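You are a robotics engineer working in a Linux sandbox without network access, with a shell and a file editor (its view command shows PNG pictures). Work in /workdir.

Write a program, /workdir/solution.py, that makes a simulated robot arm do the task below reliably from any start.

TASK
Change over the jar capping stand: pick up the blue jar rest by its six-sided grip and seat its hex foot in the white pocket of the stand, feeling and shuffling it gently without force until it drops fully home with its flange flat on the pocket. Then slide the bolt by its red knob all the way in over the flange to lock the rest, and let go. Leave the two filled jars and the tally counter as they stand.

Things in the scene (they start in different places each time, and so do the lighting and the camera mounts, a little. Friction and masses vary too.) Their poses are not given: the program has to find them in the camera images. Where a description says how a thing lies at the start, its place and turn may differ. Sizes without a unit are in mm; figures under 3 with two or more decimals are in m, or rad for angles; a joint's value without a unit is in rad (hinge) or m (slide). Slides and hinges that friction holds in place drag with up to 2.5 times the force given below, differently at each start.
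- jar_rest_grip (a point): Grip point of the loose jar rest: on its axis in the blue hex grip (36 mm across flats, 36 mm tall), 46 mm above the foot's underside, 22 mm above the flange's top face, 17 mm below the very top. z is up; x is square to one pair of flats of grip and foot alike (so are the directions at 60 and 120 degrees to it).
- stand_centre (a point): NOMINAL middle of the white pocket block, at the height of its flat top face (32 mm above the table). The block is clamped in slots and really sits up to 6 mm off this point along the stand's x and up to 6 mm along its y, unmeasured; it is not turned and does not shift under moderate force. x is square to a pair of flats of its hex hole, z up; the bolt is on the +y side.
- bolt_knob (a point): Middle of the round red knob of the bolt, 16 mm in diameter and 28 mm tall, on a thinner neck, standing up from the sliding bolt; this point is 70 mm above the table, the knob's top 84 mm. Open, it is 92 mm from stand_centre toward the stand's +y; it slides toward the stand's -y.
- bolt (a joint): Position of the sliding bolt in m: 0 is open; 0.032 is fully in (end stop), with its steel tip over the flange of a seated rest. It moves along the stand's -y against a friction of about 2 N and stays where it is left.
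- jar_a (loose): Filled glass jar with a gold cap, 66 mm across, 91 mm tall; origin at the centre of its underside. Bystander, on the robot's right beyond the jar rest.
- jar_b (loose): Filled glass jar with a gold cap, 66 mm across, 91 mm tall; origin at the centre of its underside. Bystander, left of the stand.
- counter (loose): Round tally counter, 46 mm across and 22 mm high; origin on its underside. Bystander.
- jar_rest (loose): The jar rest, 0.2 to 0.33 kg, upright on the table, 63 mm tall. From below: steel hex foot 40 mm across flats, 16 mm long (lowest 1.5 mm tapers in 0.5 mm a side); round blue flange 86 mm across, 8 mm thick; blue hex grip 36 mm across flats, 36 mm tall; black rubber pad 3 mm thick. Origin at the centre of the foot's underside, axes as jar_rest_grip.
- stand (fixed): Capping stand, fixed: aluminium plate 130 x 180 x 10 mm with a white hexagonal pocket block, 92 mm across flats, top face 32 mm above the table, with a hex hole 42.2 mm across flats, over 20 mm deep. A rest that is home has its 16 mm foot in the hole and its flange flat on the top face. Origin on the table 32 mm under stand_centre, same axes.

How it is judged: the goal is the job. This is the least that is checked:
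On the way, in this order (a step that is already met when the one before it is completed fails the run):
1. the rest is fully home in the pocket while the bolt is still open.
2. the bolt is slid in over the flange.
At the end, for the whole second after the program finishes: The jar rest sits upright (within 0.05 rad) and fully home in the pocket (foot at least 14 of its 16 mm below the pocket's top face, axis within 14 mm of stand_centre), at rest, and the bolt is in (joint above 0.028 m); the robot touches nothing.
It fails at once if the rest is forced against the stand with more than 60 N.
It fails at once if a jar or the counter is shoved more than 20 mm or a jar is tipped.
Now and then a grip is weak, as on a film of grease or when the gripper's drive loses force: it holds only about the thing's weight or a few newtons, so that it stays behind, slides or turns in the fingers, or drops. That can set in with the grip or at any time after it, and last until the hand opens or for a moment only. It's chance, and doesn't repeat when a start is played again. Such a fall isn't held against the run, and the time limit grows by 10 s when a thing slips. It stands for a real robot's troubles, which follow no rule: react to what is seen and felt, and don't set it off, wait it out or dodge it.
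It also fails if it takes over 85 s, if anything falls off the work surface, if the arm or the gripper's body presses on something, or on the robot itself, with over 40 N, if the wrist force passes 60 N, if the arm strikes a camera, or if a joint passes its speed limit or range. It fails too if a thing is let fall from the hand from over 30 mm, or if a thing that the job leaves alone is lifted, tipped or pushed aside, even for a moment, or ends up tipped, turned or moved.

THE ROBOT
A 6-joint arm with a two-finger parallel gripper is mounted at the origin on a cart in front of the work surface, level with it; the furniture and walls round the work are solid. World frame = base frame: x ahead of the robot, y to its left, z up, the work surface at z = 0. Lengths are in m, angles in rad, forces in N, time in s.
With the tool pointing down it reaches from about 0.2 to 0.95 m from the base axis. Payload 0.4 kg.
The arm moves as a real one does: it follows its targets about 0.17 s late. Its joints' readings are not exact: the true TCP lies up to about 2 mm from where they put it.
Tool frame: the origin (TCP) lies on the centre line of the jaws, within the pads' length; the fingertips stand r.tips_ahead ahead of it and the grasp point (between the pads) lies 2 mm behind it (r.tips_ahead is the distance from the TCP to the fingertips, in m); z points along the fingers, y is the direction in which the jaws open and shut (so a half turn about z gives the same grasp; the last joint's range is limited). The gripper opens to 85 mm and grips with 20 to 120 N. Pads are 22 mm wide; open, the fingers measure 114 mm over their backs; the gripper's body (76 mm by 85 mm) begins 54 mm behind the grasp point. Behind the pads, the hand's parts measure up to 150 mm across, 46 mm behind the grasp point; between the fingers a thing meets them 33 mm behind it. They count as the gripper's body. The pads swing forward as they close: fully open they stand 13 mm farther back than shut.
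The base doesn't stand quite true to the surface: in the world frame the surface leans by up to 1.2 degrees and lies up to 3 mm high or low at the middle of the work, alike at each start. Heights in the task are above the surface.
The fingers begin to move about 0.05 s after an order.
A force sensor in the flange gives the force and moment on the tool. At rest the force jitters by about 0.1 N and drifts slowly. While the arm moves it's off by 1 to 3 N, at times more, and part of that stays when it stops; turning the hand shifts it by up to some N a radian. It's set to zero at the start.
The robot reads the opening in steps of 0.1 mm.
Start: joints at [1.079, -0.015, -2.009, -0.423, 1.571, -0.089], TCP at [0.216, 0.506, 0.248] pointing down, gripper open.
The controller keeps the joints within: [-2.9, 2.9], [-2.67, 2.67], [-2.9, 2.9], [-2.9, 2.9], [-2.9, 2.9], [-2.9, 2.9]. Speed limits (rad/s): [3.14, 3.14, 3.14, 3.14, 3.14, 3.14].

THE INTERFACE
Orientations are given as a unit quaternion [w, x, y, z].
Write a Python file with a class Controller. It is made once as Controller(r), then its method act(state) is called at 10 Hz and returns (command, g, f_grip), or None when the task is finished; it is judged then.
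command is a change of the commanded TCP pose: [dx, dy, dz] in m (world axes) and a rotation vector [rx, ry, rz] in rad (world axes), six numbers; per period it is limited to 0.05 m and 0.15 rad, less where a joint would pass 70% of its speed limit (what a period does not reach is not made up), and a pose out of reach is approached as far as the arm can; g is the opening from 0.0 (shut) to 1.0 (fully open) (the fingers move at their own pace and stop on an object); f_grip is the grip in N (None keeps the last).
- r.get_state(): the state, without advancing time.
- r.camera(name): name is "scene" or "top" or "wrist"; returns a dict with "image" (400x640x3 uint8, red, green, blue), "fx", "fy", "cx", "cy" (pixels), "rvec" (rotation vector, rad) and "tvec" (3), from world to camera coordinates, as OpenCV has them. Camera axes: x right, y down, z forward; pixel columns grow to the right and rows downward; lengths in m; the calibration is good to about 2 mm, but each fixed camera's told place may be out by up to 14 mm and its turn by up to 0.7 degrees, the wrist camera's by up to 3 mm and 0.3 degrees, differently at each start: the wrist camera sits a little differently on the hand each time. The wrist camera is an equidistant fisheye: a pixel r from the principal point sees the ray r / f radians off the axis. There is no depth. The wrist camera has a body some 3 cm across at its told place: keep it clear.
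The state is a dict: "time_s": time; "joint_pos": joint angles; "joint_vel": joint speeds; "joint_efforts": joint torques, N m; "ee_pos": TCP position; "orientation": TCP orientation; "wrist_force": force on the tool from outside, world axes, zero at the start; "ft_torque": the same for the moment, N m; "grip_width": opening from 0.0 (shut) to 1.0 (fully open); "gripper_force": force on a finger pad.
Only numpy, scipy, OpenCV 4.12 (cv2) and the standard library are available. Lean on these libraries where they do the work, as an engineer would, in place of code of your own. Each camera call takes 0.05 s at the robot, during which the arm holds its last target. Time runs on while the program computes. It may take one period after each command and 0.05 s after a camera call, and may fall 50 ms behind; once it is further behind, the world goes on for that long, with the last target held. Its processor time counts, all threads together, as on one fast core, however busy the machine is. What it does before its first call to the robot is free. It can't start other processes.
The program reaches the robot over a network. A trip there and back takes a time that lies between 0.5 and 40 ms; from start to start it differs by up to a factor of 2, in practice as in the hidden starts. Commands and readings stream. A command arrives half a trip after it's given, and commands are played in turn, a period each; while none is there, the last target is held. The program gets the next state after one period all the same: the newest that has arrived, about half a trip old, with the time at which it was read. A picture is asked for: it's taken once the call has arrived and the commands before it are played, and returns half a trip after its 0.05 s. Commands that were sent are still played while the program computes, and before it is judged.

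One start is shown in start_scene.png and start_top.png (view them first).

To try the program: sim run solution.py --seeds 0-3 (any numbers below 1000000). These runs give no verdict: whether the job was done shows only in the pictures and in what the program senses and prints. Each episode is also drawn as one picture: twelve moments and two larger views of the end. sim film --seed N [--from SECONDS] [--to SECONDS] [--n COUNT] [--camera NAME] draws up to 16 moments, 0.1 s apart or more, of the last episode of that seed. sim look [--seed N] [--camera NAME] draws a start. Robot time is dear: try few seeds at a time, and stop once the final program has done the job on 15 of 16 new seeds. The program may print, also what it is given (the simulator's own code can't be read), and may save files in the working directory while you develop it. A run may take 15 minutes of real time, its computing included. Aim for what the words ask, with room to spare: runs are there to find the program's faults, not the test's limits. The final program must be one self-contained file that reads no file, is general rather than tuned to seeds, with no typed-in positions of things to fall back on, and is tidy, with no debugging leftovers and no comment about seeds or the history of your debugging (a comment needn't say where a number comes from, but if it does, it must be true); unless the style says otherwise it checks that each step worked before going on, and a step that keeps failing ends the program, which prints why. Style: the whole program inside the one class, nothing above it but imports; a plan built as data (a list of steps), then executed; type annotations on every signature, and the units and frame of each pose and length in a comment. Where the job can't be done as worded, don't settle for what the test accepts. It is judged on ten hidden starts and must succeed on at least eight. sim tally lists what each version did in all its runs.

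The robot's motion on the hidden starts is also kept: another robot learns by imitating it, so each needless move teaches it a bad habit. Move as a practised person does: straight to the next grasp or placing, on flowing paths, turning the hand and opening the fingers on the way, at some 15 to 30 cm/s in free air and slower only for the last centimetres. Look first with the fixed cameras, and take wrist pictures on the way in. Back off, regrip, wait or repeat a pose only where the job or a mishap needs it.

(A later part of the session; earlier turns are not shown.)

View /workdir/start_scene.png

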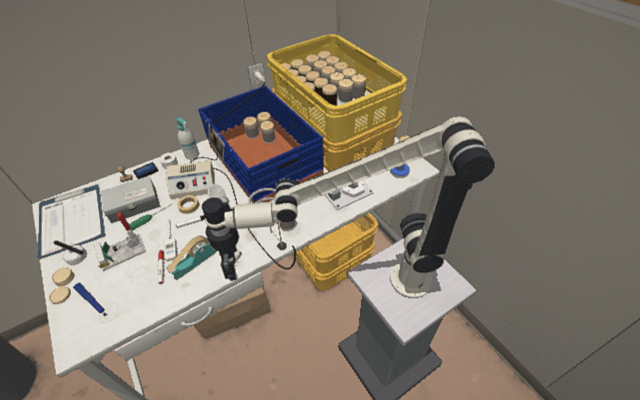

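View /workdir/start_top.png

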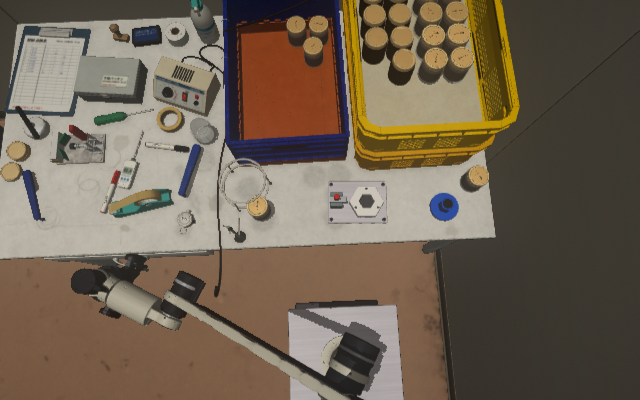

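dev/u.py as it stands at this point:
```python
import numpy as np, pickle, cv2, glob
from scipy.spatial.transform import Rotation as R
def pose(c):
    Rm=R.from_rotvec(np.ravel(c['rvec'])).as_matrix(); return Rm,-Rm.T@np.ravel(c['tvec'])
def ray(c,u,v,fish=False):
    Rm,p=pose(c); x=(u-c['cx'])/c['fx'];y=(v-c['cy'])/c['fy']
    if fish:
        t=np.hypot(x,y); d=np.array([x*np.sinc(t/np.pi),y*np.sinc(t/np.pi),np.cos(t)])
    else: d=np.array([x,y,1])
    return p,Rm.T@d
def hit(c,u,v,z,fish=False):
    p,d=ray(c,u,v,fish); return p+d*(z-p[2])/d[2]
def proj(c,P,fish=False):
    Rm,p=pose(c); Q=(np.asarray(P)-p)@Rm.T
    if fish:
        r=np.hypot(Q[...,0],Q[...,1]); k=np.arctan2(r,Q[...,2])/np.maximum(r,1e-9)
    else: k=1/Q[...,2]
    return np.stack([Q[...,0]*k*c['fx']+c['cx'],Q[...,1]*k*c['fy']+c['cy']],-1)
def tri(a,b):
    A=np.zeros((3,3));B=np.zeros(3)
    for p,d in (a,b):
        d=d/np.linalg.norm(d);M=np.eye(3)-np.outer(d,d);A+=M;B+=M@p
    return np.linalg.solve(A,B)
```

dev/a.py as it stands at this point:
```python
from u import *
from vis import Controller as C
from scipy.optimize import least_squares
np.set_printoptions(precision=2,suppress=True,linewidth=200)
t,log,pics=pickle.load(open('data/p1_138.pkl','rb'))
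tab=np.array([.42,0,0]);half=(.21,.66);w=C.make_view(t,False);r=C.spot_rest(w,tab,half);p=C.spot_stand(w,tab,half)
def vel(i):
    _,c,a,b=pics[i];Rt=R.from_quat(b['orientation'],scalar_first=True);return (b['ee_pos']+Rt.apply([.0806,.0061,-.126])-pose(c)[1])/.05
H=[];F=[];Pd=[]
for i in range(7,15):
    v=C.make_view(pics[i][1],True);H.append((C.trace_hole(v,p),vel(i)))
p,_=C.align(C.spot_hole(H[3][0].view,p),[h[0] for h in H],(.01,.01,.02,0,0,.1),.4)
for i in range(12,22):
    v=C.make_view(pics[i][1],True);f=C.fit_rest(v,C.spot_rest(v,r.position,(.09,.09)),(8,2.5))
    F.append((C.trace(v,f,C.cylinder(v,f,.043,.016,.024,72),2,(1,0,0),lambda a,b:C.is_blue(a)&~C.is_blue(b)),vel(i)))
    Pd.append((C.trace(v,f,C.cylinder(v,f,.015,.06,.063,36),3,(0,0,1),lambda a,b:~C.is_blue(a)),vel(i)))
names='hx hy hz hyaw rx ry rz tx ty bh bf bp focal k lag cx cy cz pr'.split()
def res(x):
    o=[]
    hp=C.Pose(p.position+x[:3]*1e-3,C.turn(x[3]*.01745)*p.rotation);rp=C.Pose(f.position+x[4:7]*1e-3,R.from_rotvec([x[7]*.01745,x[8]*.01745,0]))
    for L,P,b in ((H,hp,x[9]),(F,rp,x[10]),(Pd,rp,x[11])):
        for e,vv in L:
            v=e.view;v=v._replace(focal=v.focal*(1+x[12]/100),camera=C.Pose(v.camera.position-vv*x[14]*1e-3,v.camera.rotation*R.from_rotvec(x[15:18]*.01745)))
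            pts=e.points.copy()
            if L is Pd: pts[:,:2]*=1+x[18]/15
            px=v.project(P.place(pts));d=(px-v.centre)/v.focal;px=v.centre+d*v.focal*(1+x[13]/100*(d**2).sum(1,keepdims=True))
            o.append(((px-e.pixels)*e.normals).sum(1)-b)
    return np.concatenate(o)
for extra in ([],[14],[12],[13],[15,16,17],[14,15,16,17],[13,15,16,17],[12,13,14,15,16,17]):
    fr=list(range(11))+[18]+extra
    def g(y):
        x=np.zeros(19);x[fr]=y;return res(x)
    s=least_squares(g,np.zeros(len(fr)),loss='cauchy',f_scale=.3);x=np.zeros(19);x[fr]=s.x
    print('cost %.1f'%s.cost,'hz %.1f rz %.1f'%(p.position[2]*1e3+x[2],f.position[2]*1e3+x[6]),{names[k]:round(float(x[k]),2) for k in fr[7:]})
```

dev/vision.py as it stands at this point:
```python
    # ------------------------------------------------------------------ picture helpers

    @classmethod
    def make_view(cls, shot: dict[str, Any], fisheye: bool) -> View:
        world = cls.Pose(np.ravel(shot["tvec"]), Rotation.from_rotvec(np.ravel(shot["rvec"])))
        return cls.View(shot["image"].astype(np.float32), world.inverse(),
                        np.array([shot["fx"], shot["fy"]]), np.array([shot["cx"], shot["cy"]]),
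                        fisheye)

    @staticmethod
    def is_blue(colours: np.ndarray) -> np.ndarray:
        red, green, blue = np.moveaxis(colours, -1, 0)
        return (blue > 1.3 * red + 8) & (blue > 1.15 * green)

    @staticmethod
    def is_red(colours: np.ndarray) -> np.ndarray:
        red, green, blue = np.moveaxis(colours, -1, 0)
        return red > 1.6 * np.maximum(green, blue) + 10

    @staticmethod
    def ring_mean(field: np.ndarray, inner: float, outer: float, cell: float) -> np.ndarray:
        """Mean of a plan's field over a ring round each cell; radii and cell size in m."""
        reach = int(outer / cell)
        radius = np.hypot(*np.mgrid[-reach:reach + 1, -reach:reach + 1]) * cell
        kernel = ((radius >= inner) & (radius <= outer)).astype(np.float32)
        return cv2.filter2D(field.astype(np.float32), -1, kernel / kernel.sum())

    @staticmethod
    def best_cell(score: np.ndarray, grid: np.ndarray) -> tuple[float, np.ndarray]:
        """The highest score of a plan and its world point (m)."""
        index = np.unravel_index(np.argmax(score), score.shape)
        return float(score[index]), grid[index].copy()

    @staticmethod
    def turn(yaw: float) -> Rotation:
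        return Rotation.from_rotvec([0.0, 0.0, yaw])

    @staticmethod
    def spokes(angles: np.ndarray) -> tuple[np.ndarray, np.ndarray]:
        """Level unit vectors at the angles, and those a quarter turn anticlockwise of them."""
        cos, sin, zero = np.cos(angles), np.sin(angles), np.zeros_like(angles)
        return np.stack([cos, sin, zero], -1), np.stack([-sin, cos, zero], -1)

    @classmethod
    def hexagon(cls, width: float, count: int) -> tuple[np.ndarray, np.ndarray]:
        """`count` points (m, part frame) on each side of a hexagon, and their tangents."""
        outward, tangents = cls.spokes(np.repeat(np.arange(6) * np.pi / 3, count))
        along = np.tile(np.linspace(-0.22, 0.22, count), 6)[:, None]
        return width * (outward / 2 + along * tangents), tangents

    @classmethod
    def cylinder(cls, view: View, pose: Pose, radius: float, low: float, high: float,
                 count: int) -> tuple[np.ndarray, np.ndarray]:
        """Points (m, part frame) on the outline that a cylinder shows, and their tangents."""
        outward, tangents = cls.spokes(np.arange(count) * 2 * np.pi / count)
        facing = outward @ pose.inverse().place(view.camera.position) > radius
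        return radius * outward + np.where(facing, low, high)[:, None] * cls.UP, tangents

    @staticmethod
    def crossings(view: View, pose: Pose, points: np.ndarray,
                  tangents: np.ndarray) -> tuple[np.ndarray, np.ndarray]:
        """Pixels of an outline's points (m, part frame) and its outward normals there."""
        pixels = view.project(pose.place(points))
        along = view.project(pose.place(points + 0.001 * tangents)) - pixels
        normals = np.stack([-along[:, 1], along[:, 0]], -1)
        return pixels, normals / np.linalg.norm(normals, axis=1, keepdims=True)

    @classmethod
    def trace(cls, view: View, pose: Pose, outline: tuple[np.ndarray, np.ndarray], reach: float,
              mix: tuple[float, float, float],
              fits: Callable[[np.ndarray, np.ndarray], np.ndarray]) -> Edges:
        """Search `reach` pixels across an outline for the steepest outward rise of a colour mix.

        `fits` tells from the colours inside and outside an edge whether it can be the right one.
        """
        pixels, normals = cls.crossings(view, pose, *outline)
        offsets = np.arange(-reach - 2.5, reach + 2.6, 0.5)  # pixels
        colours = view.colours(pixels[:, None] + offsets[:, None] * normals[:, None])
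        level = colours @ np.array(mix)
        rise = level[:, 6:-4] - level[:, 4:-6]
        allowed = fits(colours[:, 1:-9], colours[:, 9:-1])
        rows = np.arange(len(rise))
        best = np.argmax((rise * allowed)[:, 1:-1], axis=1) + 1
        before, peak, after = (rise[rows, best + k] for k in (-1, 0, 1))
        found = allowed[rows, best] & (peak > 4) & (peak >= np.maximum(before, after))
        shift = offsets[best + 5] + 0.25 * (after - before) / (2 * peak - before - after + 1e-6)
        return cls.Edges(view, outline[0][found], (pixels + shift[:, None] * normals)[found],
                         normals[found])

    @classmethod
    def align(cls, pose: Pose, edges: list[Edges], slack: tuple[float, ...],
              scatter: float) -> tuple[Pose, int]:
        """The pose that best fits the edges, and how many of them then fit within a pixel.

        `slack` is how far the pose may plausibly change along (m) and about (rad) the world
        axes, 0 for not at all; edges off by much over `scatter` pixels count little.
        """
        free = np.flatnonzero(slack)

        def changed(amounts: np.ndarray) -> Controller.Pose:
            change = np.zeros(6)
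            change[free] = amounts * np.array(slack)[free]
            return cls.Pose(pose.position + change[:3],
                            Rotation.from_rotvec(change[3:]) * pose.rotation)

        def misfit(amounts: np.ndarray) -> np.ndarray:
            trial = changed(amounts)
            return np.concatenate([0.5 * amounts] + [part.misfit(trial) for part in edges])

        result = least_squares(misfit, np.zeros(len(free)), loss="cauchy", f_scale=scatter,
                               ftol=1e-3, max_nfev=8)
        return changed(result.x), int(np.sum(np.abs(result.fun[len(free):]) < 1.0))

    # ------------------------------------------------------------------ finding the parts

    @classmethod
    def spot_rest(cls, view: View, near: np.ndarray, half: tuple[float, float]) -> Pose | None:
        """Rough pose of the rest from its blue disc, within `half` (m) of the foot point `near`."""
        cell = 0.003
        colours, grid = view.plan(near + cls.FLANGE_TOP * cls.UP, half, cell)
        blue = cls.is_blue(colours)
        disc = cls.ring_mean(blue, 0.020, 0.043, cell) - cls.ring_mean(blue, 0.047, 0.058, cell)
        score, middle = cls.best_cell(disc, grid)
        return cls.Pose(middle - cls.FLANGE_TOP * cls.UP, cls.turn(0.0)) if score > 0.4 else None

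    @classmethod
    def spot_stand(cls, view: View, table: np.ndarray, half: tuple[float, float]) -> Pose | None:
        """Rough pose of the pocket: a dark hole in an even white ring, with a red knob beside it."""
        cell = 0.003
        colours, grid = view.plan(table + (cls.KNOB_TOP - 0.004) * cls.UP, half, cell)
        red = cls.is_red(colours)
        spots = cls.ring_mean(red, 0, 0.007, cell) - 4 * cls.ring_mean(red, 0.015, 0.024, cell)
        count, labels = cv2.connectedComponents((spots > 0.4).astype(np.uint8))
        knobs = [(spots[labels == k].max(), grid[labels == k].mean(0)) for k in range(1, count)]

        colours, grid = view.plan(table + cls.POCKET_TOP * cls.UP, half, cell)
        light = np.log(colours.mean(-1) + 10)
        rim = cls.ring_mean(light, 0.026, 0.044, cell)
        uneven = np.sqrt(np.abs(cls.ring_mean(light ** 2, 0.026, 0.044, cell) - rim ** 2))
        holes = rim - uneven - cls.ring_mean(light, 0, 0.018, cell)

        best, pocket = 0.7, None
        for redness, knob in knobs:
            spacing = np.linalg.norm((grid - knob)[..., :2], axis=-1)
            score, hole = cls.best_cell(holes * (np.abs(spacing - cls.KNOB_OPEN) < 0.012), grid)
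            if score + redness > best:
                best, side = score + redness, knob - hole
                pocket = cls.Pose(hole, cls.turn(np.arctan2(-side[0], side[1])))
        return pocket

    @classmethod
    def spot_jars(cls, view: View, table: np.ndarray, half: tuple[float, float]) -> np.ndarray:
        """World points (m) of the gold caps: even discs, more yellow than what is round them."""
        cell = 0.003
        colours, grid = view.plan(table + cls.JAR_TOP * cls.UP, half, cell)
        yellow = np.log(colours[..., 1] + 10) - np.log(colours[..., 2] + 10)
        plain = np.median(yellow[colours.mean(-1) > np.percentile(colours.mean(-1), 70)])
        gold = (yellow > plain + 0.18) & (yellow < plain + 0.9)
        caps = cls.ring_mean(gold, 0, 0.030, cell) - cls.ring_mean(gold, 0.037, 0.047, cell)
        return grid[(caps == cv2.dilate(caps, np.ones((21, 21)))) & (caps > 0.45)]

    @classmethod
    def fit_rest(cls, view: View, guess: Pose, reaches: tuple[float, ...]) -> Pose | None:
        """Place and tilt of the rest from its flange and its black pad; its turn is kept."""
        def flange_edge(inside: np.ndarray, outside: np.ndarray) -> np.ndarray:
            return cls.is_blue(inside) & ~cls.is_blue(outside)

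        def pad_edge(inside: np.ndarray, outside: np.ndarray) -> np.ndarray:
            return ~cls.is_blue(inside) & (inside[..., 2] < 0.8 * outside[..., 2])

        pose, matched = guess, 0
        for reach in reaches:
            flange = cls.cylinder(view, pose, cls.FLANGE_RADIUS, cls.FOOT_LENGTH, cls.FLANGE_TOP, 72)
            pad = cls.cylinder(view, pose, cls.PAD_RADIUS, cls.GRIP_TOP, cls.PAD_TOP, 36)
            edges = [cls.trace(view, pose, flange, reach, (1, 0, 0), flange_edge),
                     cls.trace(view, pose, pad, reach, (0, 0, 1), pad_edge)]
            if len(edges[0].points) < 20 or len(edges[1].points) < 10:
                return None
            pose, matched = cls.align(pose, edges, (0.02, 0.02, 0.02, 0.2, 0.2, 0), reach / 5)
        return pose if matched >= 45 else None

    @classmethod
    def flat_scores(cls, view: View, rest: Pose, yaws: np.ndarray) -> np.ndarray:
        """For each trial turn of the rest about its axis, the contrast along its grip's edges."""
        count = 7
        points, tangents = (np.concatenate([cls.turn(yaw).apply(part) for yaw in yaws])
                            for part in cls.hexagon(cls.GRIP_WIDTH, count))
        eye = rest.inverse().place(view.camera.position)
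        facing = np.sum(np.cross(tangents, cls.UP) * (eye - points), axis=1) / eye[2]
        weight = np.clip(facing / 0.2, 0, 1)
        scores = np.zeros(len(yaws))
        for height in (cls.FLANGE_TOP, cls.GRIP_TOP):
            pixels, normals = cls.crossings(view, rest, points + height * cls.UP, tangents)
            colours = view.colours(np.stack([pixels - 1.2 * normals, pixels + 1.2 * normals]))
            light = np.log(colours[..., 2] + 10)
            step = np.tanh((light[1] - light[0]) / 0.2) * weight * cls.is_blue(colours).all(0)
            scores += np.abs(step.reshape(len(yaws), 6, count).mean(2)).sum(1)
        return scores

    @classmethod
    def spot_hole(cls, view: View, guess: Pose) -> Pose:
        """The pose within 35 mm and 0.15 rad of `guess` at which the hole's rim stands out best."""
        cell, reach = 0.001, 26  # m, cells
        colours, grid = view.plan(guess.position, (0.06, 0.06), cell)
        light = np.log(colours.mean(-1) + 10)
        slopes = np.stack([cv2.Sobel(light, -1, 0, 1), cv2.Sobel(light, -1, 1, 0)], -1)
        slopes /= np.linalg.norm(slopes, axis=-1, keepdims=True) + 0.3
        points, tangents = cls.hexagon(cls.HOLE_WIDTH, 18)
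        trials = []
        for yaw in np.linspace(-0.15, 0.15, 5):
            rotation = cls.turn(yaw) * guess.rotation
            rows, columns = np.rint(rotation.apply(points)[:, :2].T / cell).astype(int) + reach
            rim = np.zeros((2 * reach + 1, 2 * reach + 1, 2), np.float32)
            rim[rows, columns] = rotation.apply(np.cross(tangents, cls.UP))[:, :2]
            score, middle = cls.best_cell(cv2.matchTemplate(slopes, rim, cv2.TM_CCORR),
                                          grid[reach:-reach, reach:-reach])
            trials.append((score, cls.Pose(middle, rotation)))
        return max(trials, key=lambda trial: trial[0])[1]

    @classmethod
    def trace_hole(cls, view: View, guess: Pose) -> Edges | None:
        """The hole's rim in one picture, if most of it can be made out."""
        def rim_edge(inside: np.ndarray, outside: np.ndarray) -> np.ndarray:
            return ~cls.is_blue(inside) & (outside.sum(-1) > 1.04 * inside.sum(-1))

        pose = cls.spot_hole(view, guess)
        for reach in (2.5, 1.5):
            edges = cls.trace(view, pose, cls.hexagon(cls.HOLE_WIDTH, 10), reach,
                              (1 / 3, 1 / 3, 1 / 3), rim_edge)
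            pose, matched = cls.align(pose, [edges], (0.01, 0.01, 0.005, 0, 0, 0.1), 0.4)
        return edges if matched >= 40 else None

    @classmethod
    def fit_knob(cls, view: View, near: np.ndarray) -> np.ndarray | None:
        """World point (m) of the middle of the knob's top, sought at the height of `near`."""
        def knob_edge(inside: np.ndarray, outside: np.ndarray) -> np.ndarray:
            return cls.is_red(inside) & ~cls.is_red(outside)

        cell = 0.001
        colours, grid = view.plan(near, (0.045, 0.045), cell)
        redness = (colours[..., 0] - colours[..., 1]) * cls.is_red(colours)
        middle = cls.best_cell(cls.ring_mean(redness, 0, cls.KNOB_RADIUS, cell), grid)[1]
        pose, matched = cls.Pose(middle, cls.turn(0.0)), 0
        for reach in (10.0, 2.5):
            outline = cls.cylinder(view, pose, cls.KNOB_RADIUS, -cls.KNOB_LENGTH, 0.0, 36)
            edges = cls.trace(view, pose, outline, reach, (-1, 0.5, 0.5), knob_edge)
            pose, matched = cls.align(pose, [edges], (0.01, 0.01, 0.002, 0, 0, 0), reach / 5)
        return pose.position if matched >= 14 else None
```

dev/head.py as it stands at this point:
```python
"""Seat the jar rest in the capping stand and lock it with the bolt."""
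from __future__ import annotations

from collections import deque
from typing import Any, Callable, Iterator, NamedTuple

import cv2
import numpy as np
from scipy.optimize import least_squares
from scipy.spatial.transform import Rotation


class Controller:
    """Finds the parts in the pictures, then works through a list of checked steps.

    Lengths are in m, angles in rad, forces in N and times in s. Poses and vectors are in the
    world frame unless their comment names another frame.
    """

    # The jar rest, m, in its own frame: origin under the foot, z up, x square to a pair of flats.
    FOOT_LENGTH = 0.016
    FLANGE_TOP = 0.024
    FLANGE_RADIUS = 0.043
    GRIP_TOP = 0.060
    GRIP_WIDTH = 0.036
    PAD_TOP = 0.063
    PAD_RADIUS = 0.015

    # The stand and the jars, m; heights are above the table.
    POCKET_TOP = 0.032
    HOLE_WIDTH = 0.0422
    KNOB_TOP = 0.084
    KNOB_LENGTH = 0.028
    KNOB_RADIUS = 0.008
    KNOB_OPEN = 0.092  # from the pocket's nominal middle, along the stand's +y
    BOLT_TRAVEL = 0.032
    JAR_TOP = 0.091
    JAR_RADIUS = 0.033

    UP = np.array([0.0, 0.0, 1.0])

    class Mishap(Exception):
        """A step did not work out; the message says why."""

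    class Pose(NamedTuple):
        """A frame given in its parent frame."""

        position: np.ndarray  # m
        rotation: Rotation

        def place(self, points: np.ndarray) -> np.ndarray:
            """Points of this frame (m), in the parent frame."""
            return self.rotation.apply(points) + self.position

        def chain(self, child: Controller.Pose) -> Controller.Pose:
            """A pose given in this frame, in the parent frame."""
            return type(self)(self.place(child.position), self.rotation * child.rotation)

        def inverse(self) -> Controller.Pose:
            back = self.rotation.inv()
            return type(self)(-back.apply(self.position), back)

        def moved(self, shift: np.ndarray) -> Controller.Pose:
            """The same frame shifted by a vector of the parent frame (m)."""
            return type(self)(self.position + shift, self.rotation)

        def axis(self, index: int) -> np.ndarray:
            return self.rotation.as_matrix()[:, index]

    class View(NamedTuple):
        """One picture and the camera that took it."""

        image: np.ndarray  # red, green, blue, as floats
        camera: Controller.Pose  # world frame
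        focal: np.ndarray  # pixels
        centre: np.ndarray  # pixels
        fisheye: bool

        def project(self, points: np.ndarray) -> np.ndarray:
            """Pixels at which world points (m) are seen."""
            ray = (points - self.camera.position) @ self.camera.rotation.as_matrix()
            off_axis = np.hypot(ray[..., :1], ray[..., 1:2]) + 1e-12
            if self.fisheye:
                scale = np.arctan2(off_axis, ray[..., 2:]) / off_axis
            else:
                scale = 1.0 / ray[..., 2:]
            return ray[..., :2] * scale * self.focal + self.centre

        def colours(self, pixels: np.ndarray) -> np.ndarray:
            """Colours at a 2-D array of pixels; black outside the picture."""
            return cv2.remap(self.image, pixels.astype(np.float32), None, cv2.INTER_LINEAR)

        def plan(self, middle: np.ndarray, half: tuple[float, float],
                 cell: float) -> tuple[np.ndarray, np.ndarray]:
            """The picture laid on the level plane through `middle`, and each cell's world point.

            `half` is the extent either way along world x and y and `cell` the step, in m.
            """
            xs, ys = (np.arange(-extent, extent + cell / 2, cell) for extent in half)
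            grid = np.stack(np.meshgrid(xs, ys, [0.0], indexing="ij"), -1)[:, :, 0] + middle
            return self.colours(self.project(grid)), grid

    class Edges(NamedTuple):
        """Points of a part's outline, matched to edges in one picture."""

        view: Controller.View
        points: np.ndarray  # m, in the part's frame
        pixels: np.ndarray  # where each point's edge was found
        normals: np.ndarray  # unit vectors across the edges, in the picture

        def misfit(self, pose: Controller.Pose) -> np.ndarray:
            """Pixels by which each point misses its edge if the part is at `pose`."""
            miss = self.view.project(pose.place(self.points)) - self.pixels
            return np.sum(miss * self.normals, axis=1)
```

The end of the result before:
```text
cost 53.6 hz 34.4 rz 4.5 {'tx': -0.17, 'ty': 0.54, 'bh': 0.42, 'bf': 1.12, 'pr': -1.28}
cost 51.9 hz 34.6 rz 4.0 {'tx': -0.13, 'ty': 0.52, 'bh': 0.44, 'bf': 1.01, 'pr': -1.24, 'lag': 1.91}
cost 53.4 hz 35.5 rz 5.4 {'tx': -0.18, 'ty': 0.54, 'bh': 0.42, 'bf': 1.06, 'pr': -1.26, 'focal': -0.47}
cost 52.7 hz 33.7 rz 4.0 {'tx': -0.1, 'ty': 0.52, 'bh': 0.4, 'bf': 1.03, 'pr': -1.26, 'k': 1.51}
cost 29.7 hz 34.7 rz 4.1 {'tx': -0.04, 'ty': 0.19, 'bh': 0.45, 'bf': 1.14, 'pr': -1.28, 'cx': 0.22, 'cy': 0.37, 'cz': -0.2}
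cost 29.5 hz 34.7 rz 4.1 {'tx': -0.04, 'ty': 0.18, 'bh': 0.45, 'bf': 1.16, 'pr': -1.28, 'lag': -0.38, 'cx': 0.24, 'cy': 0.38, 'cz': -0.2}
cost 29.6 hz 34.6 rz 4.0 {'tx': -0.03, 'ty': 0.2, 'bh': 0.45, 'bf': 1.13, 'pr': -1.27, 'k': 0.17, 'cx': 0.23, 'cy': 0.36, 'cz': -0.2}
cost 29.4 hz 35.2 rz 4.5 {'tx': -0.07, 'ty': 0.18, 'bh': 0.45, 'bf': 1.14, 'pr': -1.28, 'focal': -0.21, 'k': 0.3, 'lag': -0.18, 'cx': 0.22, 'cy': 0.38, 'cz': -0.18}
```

```bash
cd /workdir; sed -i 's|level = colours @ np.array(mix)|level = 255 * (colours / 255) ** cls.GAMMA @ np.array(mix)|; s|(peak > 4)|(peak > 1)|' dev/vision.py; sed -i 's|^    UP = |    GAMMA = 2.2\n    UP = |' dev/head.py; cat dev/head.py dev/vision.py > dev/vis.py
sed -i 's|^for extra in .*|for extra in ([15,16,17],):|; s|^np.set_print|import sys;C.GAMMA=float(sys.argv[1])\nnp.set_print|' dev/a.py; for g in 1 1.6 2.2 3; do python3 dev/a.py $g; done
python3 - <<'E'
import pickle,numpy as np
t,log,pics=pickle.load(open('data/p1_138.pkl','rb'))
im=pics[16][1]['image']
print(im[205,266:280].T);print(im[238:250,323].T);print(im[140:152,323].T)
E
```

```text
cost 31.6 hz 34.7 rz 4.1 {'tx': -0.05, 'ty': 0.18, 'bh': 0.45, 'bf': 1.14, 'pr': -1.27, 'cx': 0.23, 'cy': 0.37, 'cz': -0.2}
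cost 28.5 hz 34.6 rz 3.9 {'tx': -0.04, 'ty': 0.24, 'bh': 0.3, 'bf': 0.87, 'pr': -1.04, 'cx': 0.24, 'cy': 0.35, 'cz': -0.2}
[[247 248 247 247 243 229 172 100  67  62  64  60  61  61]
 [242 242 241 241 237 226 180 134 120 114 118 113 115 115]
 [228 229 226 227 224 220 211 211 214 215 218 215 217 215]]
[[ 66  66  65  67  71 101 175 234 246 248 248 248]
 [116 117 118 120 121 137 180 229 241 243 243 243]
 [215 216 217 217 217 219 218 226 229 230 229 229]]
[[157 157 161 160 149 128  92  70  65  64  64  64]
 [147 144 147 146 138 120  94  81  79  78  76  78]
 [129 128 130 131 126 117 114 117 119 120 121 122]]
Traceback (most recent call last):
  File "/workdir/dev/a.py", line 16, in <module>
    F.append((C.trace(v,f,C.cylinder(v,f,.043,.016,.024,72),2,(1,0,0),lambda a,b:C.is_blue(a)&~C.is_blue(b)),vel(i)))
                          ~~~~~~~~~~^^^^^^^^^^^^^^^^^^^^^^^
  File "/workdir/dev/vis.py", line 172, in cylinder
    facing = outward @ pose.inverse().place(view.camera.position) > radius
                       ^^^^^^^^^^^^
AttributeError: 'NoneType' object has no attribute 'inverse'
Traceback (most recent call last):
  File "/workdir/dev/a.py", line 16, in <module>
    F.append((C.trace(v,f,C.cylinder(v,f,.043,.016,.024,72),2,(1,0,0),lambda a,b:C.is_blue(a)&~C.is_blue(b)),vel(i)))
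                          ~~~~~~~~~~^^^^^^^^^^^^^^^^^^^^^^^
  File "/workdir/dev/vis.py", line 172, in cylinder
    facing = outward @ pose.inverse().place(view.camera.position) > radius
                       ^^^^^^^^^^^^
AttributeError: 'NoneType' object has no attribute 'inverse'
```

```bash
cd /workdir; python3 - <<'E'
import re
v=open('dev/vision.py').read()
v=v.replace("255 * (colours / 255) ** cls.GAMMA @","colours @").replace("(peak > 1)","(peak > 4)")
v=v.replace("""        return cls.Edges(view, outline[0][found], (pixels + shift[:, None] * normals)[found],
                         normals[found])""","""        pixels = pixels + (shift[:, None] + cls.EDGE_BLEED) * normals
        return cls.Edges(view, outline[0][found], pixels[found], normals[found])""")
v=v.replace("(0.01, 0.01, 0.002, 0, 0, 0)","(0.01, 0.01, 0, 0, 0, 0)")
open('dev/vision.py','w').write(v)
h=open('dev/head.py').read()
h=h.replace("PAD_RADIUS = 0.015","PAD_RADIUS = 0.014")
h=h.replace("    GAMMA = 2.2\n","""    # The hand.
    PERIOD = 0.1
    FULL_OPENING = 0.085
    CLEAR_OPENING = 0.056  # passes round the rest's grip
    SQUEEZE = 30.0
    GRASP_HEIGHT = 0.047  # TCP above the underside of the rest's foot
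    KNOB_LEAN = 0.25  # tilt toward the pocket, which keeps the wrist camera over the stand
    LAST_JOINT_LIMIT = 2.75

    # Motion and touch.
    FAST, CARRY, SLOW, CREEP = 0.28, 0.18, 0.04, 0.01  # m/s
    TURN_RATE = 1.1  # rad/s
    SMOOTHING = 4  # periods over which a path is averaged
    GIVE = 0.00004  # m per N per period by which the hand yields to a force
    PRESS = 6.0
    BUMP = 20.0

    # The pictures.
    SEARCH_MIDDLE = np.array([0.42, 0.0, 0.0])  # the table ahead of the robot, m
    SEARCH_HALF = (0.21, 0.66)  # m along x and y
    EDGE_BLEED = 0.45  # pixels by which a bright surround eats into a darker part

    MAX_FAILURES = 4  # of any one step
""")
h+='''    class Waypoint(NamedTuple):
        pose: Controller.Pose  # of the TCP, world frame
        speed: float  # m/s on the way there

    class Step(NamedTuple):
        """One entry of the plan. Its action raises Mishap if its check fails."""

        name: str
        action: Callable[[], Iterator[None]]
        recovery: Callable[[], Iterator[None]]  # run after a mishap,
        resume: str  # and then the plan goes on from this step
        until_seated: bool = False  # skipped once the rest is seen to be home

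'''
open('dev/head.py','w').write(h)
E
cat > dev/motion.py <<'E'
    def __init__(self, r: Any) -> None:
        cv2.setNumThreads(1)
        self.robot = r
        self.plan = [
            self.Step("survey", self.survey, self.pause, "survey"),
            self.Step("reach rest", self.reach_rest, self.find_rest, "reach rest", True),
            self.Step("grip rest", self.grip_rest, self.find_rest, "reach rest", True),
            self.Step("carry", self.carry, self.put_down, "reach rest", True),
            self.Step("seat", self.seat, self.put_down, "reach rest", True),
            self.Step("release rest", self.release_rest, self.find_rest, "reach rest", True),
            self.Step("grip knob", self.grip_knob, self.find_knob, "grip knob"),
            self.Step("slide bolt", self.slide_bolt, self.find_knob, "grip knob"),
            self.Step("release knob", self.release_knob, self.find_knob, "grip knob"),
            self.Step("withdraw", self.withdraw, self.pause, "withdraw"),
        ]
        self.script = self.execute()

        self.state: dict[str, Any] = {}
        self.hand: Controller.Pose  # TCP as measured
        self.sent: Controller.Pose | None = None  # TCP as commanded so far
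        self.target: Controller.Pose  # TCP to command in this period
        self.trail: deque[Controller.Pose] = deque(maxlen=self.SMOOTHING)  # latest path poses
        self.opening = self.FULL_OPENING
        self.forces: deque[np.ndarray] = deque(maxlen=3)  # latest wrist forces and moments
        self.tare = np.zeros(6)  # their reading with nothing touched

        self.mount: Controller.Pose  # wrist camera, tool frame
        self.last_view: Controller.View
        self.next_look = 0.0  # s
        self.pocket: Controller.Pose  # middle of the hole's mouth, with the stand's axes
        self.rims: list[Controller.Edges] = []  # the hole's rim in the pictures so far
        self.rest: Controller.Pose  # the rest where it last stood or hung
        self.sightings = 0  # wrist pictures of the rest since it last moved
        self.yaws = np.radians(np.arange(0.0, 60.0, 2.0))  # trial turns of its grip
        self.yaw_scores = np.zeros(len(self.yaws))
        self.grasp: Controller.Pose  # TCP pose for gripping it
        self.held: Controller.Pose  # the rest, tool frame
        self.jaw_offset = 0.0  # the jaws' middle as the wrist camera has it, m along tool y
        self.seated = False
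        self.jars = np.zeros((0, 3))  # middles of their caps
        self.knob = np.zeros(3)  # middle of its top
        self.knob_start: np.ndarray | None = None  # the same with the bolt open

    def act(self, state: dict[str, Any]) -> tuple[np.ndarray, float, float] | None:
        self.read(state)
        try:
            next(self.script)
        except StopIteration:
            return None
        turn = (self.target.rotation * self.sent.rotation.inv()).as_rotvec()
        command = np.concatenate([self.target.position - self.sent.position, turn])
        self.sent = self.target
        return command, self.opening / self.FULL_OPENING, self.SQUEEZE

    def execute(self) -> Iterator[None]:
        """Run the plan, one period for each yield."""
        names = [step.name for step in self.plan]
        failures = dict.fromkeys(names, 0)
        index, recovering = 0, False
        while index < len(self.plan):
            step = self.plan[index]
            try:
                if recovering:
                    yield from step.recovery()
                elif not (step.until_seated and self.seated):
                    yield from step.action()
            except self.Mishap as mishap:
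                print(f"{self.state['time_s']:.1f} s, {step.name}: {mishap}")
                failures[step.name] += 1
                if failures[step.name] > self.MAX_FAILURES:
                    print(f"Giving up: '{step.name}' keeps failing.")
                    return
                recovering = True
            else:
                index, recovering = names.index(step.resume) if recovering else index + 1, False
        print(f"{self.state['time_s']:.1f} s: the rest is seated and the bolt is in.")

    # ------------------------------------------------------------------ steps

    def survey(self) -> Iterator[None]:
        """Find the parts roughly with the top camera."""
        top = self.make_view(self.robot.camera("top"), False)
        area = (self.SEARCH_MIDDLE, self.SEARCH_HALF)
        rest, pocket = self.spot_rest(top, *area), self.spot_stand(top, *area)
        self.jars = self.spot_jars(top, *area)
        if rest is None or pocket is None:
            raise self.Mishap(f"the top camera shows no {'rest' if rest is None else 'stand'}")
        self.rest, self.pocket = rest, pocket
        yield
        view = self.look()
        self.read(self.robot.get_state())
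        self.mount = self.hand.inverse().chain(view.camera)
        self.sent = self.hand
        self.hold(self.hand)

    def reach_rest(self) -> Iterator[None]:
        """Fly in over the stand and down round the rest's grip, measuring both on the way."""
        by_stand = not self.rims
        if not self.sightings:
            self.grasp = self.Pose(self.rest.position + self.GRASP_HEIGHT * self.UP,
                                   self.pocket.rotation * self.hand_on_part())

        def route() -> list[Controller.Waypoint]:
            over_stand = self.Pose(self.pocket.position + 0.185 * self.UP,
                                   self.pocket.rotation * self.hand_on_part())
            points = [self.Waypoint(over_stand, self.FAST)] if by_stand else []
            back = -self.grasp.axis(2)
            points.append(self.Waypoint(self.grasp.moved(0.075 * back), 0.8 * self.FAST))
            if self.sightings >= 2:
                points += [self.Waypoint(self.grasp.moved(0.035 * back), 0.1),
                           self.Waypoint(self.grasp, 0.07)]
            return points

        def watch() -> None:
            height = self.hand.position[2] - self.grasp.position[2]
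            if self.sightings:
                self.opening = self.CLEAR_OPENING
            if self.state["time_s"] < self.next_look:
                return
            if len(self.rims) < 2 and self.in_sight(self.pocket.position, 70, 235):
                self.measure_pocket(self.look())
            elif height > 0.04 and self.in_sight(self.rest.place(0.04 * self.UP), 60, 310):
                self.measure_rest(self.look(), 0.09)

        for _ in range(3):
            yield from self.travel(route, watch)
            if self.sightings >= 2:
                break
            yield from self.pause()
            self.measure_rest(self.look(), 0.12)
            by_stand = False
        else:
            raise self.Mishap("the wrist camera does not show the rest")
        yield from self.arrive(0.004)

    def grip_rest(self) -> Iterator[None]:
        yield from self.close_jaws()
        if abs(self.width() - self.GRIP_WIDTH) > 0.0025:
            raise self.Mishap(f"the jaws stopped at {1000 * self.width():.1f} mm, not on the flats")
        self.held = self.hand.inverse().chain(self.rest)
        self.measure_held(self.look())
        self.jaw_offset = self.held.place(self.GRASP_HEIGHT * self.UP)[1]

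    def carry(self) -> Iterator[None]:
        """Lift the rest, take it low over the table and bring its foot just above the hole."""
        start, gripped = self.hand.chain(self.held), self.held
        level = max(self.pocket.position[2] + 0.013, start.position[2] + 0.010)
        way = np.linspace(start.position, self.pocket.position, 30)[:, None, :2]
        gaps = np.linalg.norm(way - self.jars[:, :2], axis=-1) - self.JAR_RADIUS
        corners = [start.moved((level - start.position[2]) * self.UP)]
        if np.any(gaps < self.FLANGE_RADIUS + 0.010):
            level = self.pocket.position[2] - self.POCKET_TOP + self.JAR_TOP + 0.020
            past = way[np.flatnonzero(np.any(gaps < self.FLANGE_RADIUS + 0.030, axis=1))[-1], 0]
            corners = [start.moved((level - start.position[2]) * self.UP),
                       self.Pose(np.append(past, level), self.pocket.rotation)]
        close_rims = len(self.rims)

        def route() -> list[Controller.Waypoint]:
            feet = corners + [self.pocket.moved(0.012 * self.UP), self.pocket.moved(0.003 * self.UP)]
            speeds = [0.11] + [self.CARRY] * len(corners) + [self.SLOW]
            return [self.Waypoint(self.holding(foot), speed) for foot, speed in zip(feet, speeds)]

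        def watch() -> None:
            self.check_hold()
            if self.state["time_s"] < self.next_look:
                return
            view = self.look()
            self.measure_held(view)
            ahead = self.hand.inverse().place(self.pocket.position)[0]
            if 0.052 < ahead and self.in_sight(self.pocket.position, 35, 250):
                self.measure_pocket(view)

        yield from self.travel(route, watch)

    def seat(self) -> Iterator[None]:
        """Feel the foot down into the hole until the flange lies on the pocket."""
        self.tare = np.mean(self.forces, axis=0)
        for _ in range(80):
            self.check_hold()
            depth = self.pocket.position[2] - self.hand.chain(self.held).position[2]
            push = self.force()[2]
            if push > self.PRESS:
                break
            speed = 0.025 if 0.002 < depth < 0.008 else 0.008
            self.hold(self.target.moved(-speed * self.PERIOD * self.UP))
            yield
        for _ in range(5):
            yield
        if depth < 0.012:
            self.hold(self.target.moved(0.003 * self.UP))
            yield
            self.MAX_FAILURES = 0
            raise self.Mishap("on the rim")

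    def release_rest(self) -> Iterator[None]:
        self.rest = self.hand.chain(self.held)
        yield from self.open_jaws(self.CLEAR_OPENING, self.GRIP_WIDTH + 0.006)
        self.sightings = 0
        self.measure_rest(self.look(), 0.08)
        if not self.seated:
            raise self.Mishap("the rest is not home in the pocket")

    def grip_knob(self) -> Iterator[None]:
        """Pass the open jaws from the rest to the knob and close them across the bolt."""
        self.measure_knob(self.last_view)
        rotation = (self.pocket.rotation * Rotation.from_rotvec([self.KNOB_LEAN, 0.0, 0.0])
                    * self.hand_on_part())
        grasp = self.Pose(self.knob - 0.011 * self.UP, rotation)
        grasp = grasp.moved(grasp.rotation.apply([0.0, -self.jaw_offset, -0.006]))
        gap = self.target.position - grasp.position
        points = [self.Waypoint(grasp, 0.12)]
        if np.linalg.norm(gap[:2]) > 0.05:
            midway = grasp.position + 0.6 * gap
            midway[2] = max(midway[2], grasp.position[2] + 0.003)
            points.insert(0, self.Waypoint(self.between(self.target, grasp, 0.4)._replace(
                position=midway), 0.15))

        def watch() -> None:
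            if np.linalg.norm(self.hand.position - grasp.position) < 0.05:
                self.opening = 0.040

        yield from self.travel(lambda: points, watch)
        yield from self.arrive(0.004)
        self.tare = np.mean(self.forces, axis=0)
        yield from self.close_jaws()
        if abs(self.width() - 2 * self.KNOB_RADIUS) > 0.004:
            raise self.Mishap(f"the jaws stopped at {1000 * self.width():.1f} mm, not on the knob")

    def slide_bolt(self) -> Iterator[None]:
        """Draw the knob along the stand's -y until the end stop is felt."""
        inward, start = -self.pocket.axis(1), self.hand.position
        to_go = self.BOLT_TRAVEL - (self.knob - self.knob_start) @ inward
        for _ in range(60):
            left = to_go - (self.target.position - start) @ inward
            force = self.force()
            if self.width() < 2 * self.KNOB_RADIUS - 0.005:
                raise self.Mishap("the knob slipped out of the jaws")
            if -force @ inward > 10.0 or left < -0.005:
                return
            speed = np.clip((left - 0.002) / 0.2, self.CREEP, 0.05)
            aside = force - (force @ inward) * inward
            self.hold(self.target.moved(speed * self.PERIOD * inward + self.GIVE * aside))
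            yield

    def release_knob(self) -> Iterator[None]:
        self.hold(self.hand)
        yield from self.open_jaws(0.040, 0.030)
        self.measure_knob(self.look())
        travel = (self.knob_start - self.knob) @ self.pocket.axis(1)
        if travel < self.BOLT_TRAVEL - 0.002:
            raise self.Mishap(f"the bolt is only {1000 * travel:.1f} mm in")

    def withdraw(self) -> Iterator[None]:
        clear = self.target.moved(0.06 * self.UP)
        yield from self.travel(lambda: [self.Waypoint(clear, self.CARRY)])
        yield from self.arrive(0.01)

    # ------------------------------------------------------------------ recoveries

    def pause(self) -> Iterator[None]:
        yield

    def put_down(self) -> Iterator[None]:
        self.MAX_FAILURES = 0
        raise self.Mishap("todo")
        yield

    find_rest = find_knob = put_down

    # ------------------------------------------------------------------ moving and feeling

    def read(self, state: dict[str, Any]) -> None:
        self.state = state
        self.hand = self.Pose(np.array(state["ee_pos"]),
                              Rotation.from_quat(np.roll(state["orientation"], -1)))
        self.forces.append(np.concatenate([state["wrist_force"], state["ft_torque"]]))
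        if self.sent is None:
            self.sent = self.hand
            self.hold(self.hand)

    def force(self) -> np.ndarray:
        return (self.forces[-1] - self.tare)[:3]

    def width(self) -> float:
        return self.state["grip_width"] * self.FULL_OPENING

    def hold(self, pose: Pose) -> None:
        """Command a TCP pose directly, without smoothing."""
        self.target = pose
        self.trail.extend([pose] * self.SMOOTHING)

    @classmethod
    def between(cls, start: Pose, end: Pose, share: float) -> Pose:
        turn = (end.rotation * start.rotation.inv()).as_rotvec()
        return cls.Pose(start.position + share * (end.position - start.position),
                        Rotation.from_rotvec(share * turn) * start.rotation)

    def travel(self, route: Callable[[], list[Waypoint]],
               watch: Callable[[], None] = lambda: None) -> Iterator[None]:
        """Follow waypoints, which may change on the way, with rounded corners and soft ends."""
        leg, parked = 0, 0
        while parked < self.SMOOTHING:
            if np.linalg.norm(self.force()) > self.BUMP:
                self.hold(self.hand.moved(self.GIVE * self.force()))
                for _ in range(4):
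                    yield
                raise self.Mishap("the hand ran into something")
            watch()
            points, lead, spare = route(), self.trail[-1], self.PERIOD
            while True:
                goal, speed = points[leg]
                needs = max(np.linalg.norm(goal.position - lead.position) / speed,
                            (goal.rotation * lead.rotation.inv()).magnitude() / self.TURN_RATE)
                if needs > spare:
                    lead, parked = self.between(lead, goal, spare / needs), 0
                    break
                lead, spare = goal, spare - needs
                if leg == len(points) - 1:
                    parked += 1
                    break
                leg += 1
            self.trail.append(lead)
            self.target = self.Pose(np.mean([pose.position for pose in self.trail], axis=0),
                                    Rotation.concatenate([p.rotation for p in self.trail]).mean())
            yield

    def arrive(self, within: float) -> Iterator[None]:
        """Let the lagging arm come within `within` (m) of its target."""
        for _ in range(10):
            if np.linalg.norm(self.hand.position - self.target.position) < within:
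                return
            yield
        raise self.Mishap("the arm does not reach its target")

    def close_jaws(self) -> Iterator[None]:
        """Close until the fingers stand still, yielding along the jaws' direction meanwhile."""
        self.opening = 0.0
        for period in range(20):
            before = self.width()
            yield
            if period >= 2 and before - self.width() < 0.0003:
                return

    def open_jaws(self, opening: float, free: float) -> Iterator[None]:
        """Open to `opening` (m), going on as soon as the fingers are `free` (m) apart."""
        self.opening = opening
        for _ in range(20):
            yield
            if self.width() > free:
                return
        raise self.Mishap("the jaws do not open")

    def check_hold(self) -> None:
        if self.width() < self.GRIP_WIDTH - 0.004:
            raise self.Mishap("the rest slipped out of the jaws")

    @staticmethod
    def hand_on_part() -> Rotation:
        """The tool in a part's frame: pointing down, jaws along x, camera on the +y side."""
        return Rotation.from_matrix([[0, 1, 0], [1, 0, 0], [0, 0, -1]])

    def holding(self, rest: Pose) -> Pose:
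        """The TCP pose that puts the held rest at the given pose."""
        return rest.chain(self.held.inverse())

    def choose_grasp(self) -> Pose:
        """Of the six grasps on the rest's flats, the handiest that clears the jars."""
        middle = self.rest.place(self.GRASP_HEIGHT * self.UP)
        rotations = [self.rest.rotation * self.turn(k * np.pi / 3) * self.hand_on_part()
                     for k in range(6)]
        at_pocket = self.pocket.rotation * self.hand_on_part()
        joints = self.state["joint_pos"]
        swing = np.arctan2(*middle[1::-1]) - np.arctan2(*self.hand.position[1::-1])

        def cost(rotation: Rotation) -> float:
            last_joint = joints[5] + swing - (rotation * self.hand.rotation.inv()).as_rotvec()[2]
            jars = rotation.inv().apply(self.jars - middle)[:, :2]
            knuckles = np.array([0.020, 0.062])  # half their extent along tool x and y, m
            gaps = np.linalg.norm(np.maximum(np.abs(jars) - knuckles, 0), axis=1) - self.JAR_RADIUS
            return ((rotation * at_pocket.inv()).magnitude()
                    + 0.2 * (rotation * self.grasp.rotation.inv()).magnitude()
                    + 10 * max(rotation.apply([1, 0, 0])[0] - 0.6, 0)  # camera toward the crates
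                    + 150 * np.sum(np.maximum(0.015 - gaps, 0))
                    + 100 * (abs(last_joint) > self.LAST_JOINT_LIMIT))

        return self.Pose(middle, min(rotations, key=cost))

    # ------------------------------------------------------------------ wrist measurements

    def look(self) -> View:
        self.last_view = self.make_view(self.robot.camera("wrist"), True)
        self.next_look = self.state["time_s"] + 0.3
        return self.last_view

    def in_sight(self, point: np.ndarray, top: float, bottom: float) -> bool:
        """Whether the wrist camera now sees a world point (m) between two rows of its picture."""
        column, row = self.last_view._replace(camera=self.hand.chain(self.mount)).project(point)
        return top < row < bottom and abs(column - self.last_view.centre[0]) < 200

    def measure_pocket(self, view: View) -> None:
        """Add a picture of the hole: all give its height, and the newest its place."""
        rim = self.trace_hole(view, self.pocket)
        if rim is None:
            return
        self.rims.append(rim)
        before = self.pocket
        self.pocket = self.align(before, [rim], (0.05, 0.05, 0, 0, 0, 0.2), 50.0)[0]
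        self.pocket = self.align(self.pocket, self.rims[-5:], (0.01, 0.01, 0.004, 0, 0, 0.1), 0.5)[0]
        self.pocket = self.align(self.pocket, [rim], (0.01, 0.01, 0, 0, 0, 0.002), 0.4)[0]
        if len(self.rims) == 1:  # the top camera is out by much the same for every part
            error = (self.pocket.position - before.position) * [1, 1, 0]
            self.jars = self.jars + error
            if not self.sightings:
                self.rest, self.grasp = self.rest.moved(error), self.grasp.moved(error)

    def measure_rest(self, view: View, half: float) -> None:
        """Update the standing rest's pose and grasp, searching within `half` (m) of the last."""
        guess = self.spot_rest(view, self.rest.position, (half, half))
        rest = guess and self.fit_rest(view, guess, (8.0, 2.5))
        if rest is None:
            return
        if not self.sightings:
            self.yaw_scores[:] = 0.0
        self.sightings += 1
        self.yaw_scores += self.flat_scores(view, rest, self.yaws)
        yaw = np.angle(self.yaw_scores ** 8 @ np.exp(6j * self.yaws)) / 6
        tilt = np.arccos(rest.axis(2)[2])
        rotation = rest.rotation if tilt > 0.06 else self.turn(0.0)
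        self.rest = self.Pose(rest.position, rotation * self.turn(yaw))
        self.grasp = self.choose_grasp()
        off = rest.position - self.pocket.position + self.FOOT_LENGTH * self.UP
        self.seated = bool(np.linalg.norm(off[:2]) < 0.006 and off[2] < 0.004 and tilt < 0.05)

    def measure_held(self, view: View) -> None:
        """Update the rest's pose in the tool frame; the pads keep its flats square to tool y."""
        held = self.fit_rest(view._replace(camera=self.mount), self.held, (8.0, 2.5))
        if held is None:
            raise self.Mishap("the rest is not where the jaws should hold it")
        axis = held.axis(2)
        swing = Rotation.from_rotvec([0.0, np.arctan2(-axis[0], -axis[2]), 0.0])
        rotation = swing * self.hand_on_part().inv()
        flange = self.FLANGE_TOP * self.UP
        self.held = self.Pose(held.place(flange) - rotation.apply(flange), rotation)

    def measure_knob(self, view: View) -> None:
        expected = self.pocket.place(np.array([0.0, self.KNOB_OPEN - self.BOLT_TRAVEL / 2,
                                               self.KNOB_TOP - self.POCKET_TOP]))
        knob = self.fit_knob(view, expected)
        if knob is None:
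            raise self.Mishap("the wrist camera does not show the knob")
        self.knob = knob
        if self.knob_start is None:
            self.knob_start = knob

E
cat > dev/build.sh <<'E'
cd /workdir
cat dev/head.py dev/motion.py dev/vision.py > solution.py
cat solution.py dev/rec.py > dev/run.py
for x in "$@"; do cat dev/$x.py >> dev/run.py; done
E
cat > dev/rec.py <<'E'


import pickle, time
Base = Controller
def P(p): return None if p is None else np.r_[p.position, p.rotation.as_rotvec()]
class Rec:
    def __init__(s, r): s.r=r; s.pics=[]; s.tips_ahead=r.tips_ahead; s.now=0
    def get_state(s): return s.r.get_state()
    def camera(s, n):
        c=s.r.camera(n); s.pics.append((n,s.now,s.step,c)); return c
class Controller(Base):
    def __init__(s, r):
        s.rec=Rec(r); Base.__init__(s, s.rec); s.log=[]; s.rec.step=''
        def wrap(n,f):
            def g():
                s.rec.step=n; yield from f()
            return g
        s.plan=[st._replace(action=wrap(st.name,st.action),recovery=wrap('R:'+st.name,st.recovery)) for st in s.plan]
    def act(s, state):
        s.rec.now=state['time_s']; t=time.process_time()
        try: out=Base.act(s,state)
        except Exception:
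            import traceback; traceback.print_exc(); out=None
        s.log.append(dict(st=state,step=s.rec.step,cpu=time.process_time()-t,tare=s.tare.copy(),knob=s.knob.copy(),seated=s.seated,nr=len(s.rims),ns=s.sightings,
            **{k:P(getattr(s,k,None)) for k in ('target','pocket','rest','held','grasp','mount')}))
        if out is None or state['time_s']>80:
            name='data/run_%d.pkl'%(1e5*abs(np.ravel(s.rec.pics[0][3]['tvec']).sum()))
            pickle.dump((s.log,s.rec.pics),open(name,'wb')); print(name); return None
        return out
E
cat > dev/show.py <<'E'
from u import *
import sys
np.set_printoptions(precision=1,suppress=True,linewidth=250,floatmode='fixed')
log,pics=pickle.load(open(sys.argv[1],'rb'));a=float(sys.argv[2]) if len(sys.argv)>2 else 0;b=float(sys.argv[3]) if len(sys.argv)>3 else 99
pt={p[1] for p in pics};last={}
for l in log:
    s=l['st'];ex=''
    for k in ('pocket','rest','held'):
        if l[k] is not None and (k not in last or not np.array_equal(l[k],last[k])):
            last[k]=l[k];r=R.from_rotvec(l[k][3:])
            if k=='held': r=r*R.from_matrix([[0,1,0],[1,0,0],[0,0,-1]])
            ex+=f' {k}{l[k][:3]*1e3}{np.degrees(r.as_rotvec())}'
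    if not np.array_equal(l['knob'],last.get('knob')): last['knob']=l['knob'];ex+=f" knob{l['knob']*1e3}"
    if a<=s['time_s']<=b: print('%5.2f %-9s%s %3d'%(s['time_s'],l['step'][:9],'*' if s['time_s'] in pt else ' ',l['cpu']*1e3),s['ee_pos']*1e3,(l['target'][:3]-s['ee_pos'])*1e3,'F',s['wrist_force'],'M',s['ft_torque'][:2]*100,'w%.1f g%.0f'%(s['grip_width']*85,s['gripper_force']),ex)
E
sh dev/build.sh; sim run dev/run.py --seeds 1
```

```text
seed 1: ran (10.67 s)
  peaks (forces smoothed over 0.04 s; joint_speed as a share of its limit): {'wrist_N': 12.67, 'joint_speed': 0.33}
  printed:
    9.4 s, seat: on the rim
    Giving up: 'seat' keeps failing.
    data/run_178310.pkl
seed 1 drawn, picture: /workdir/pics/film_5_1.png
1 run
```

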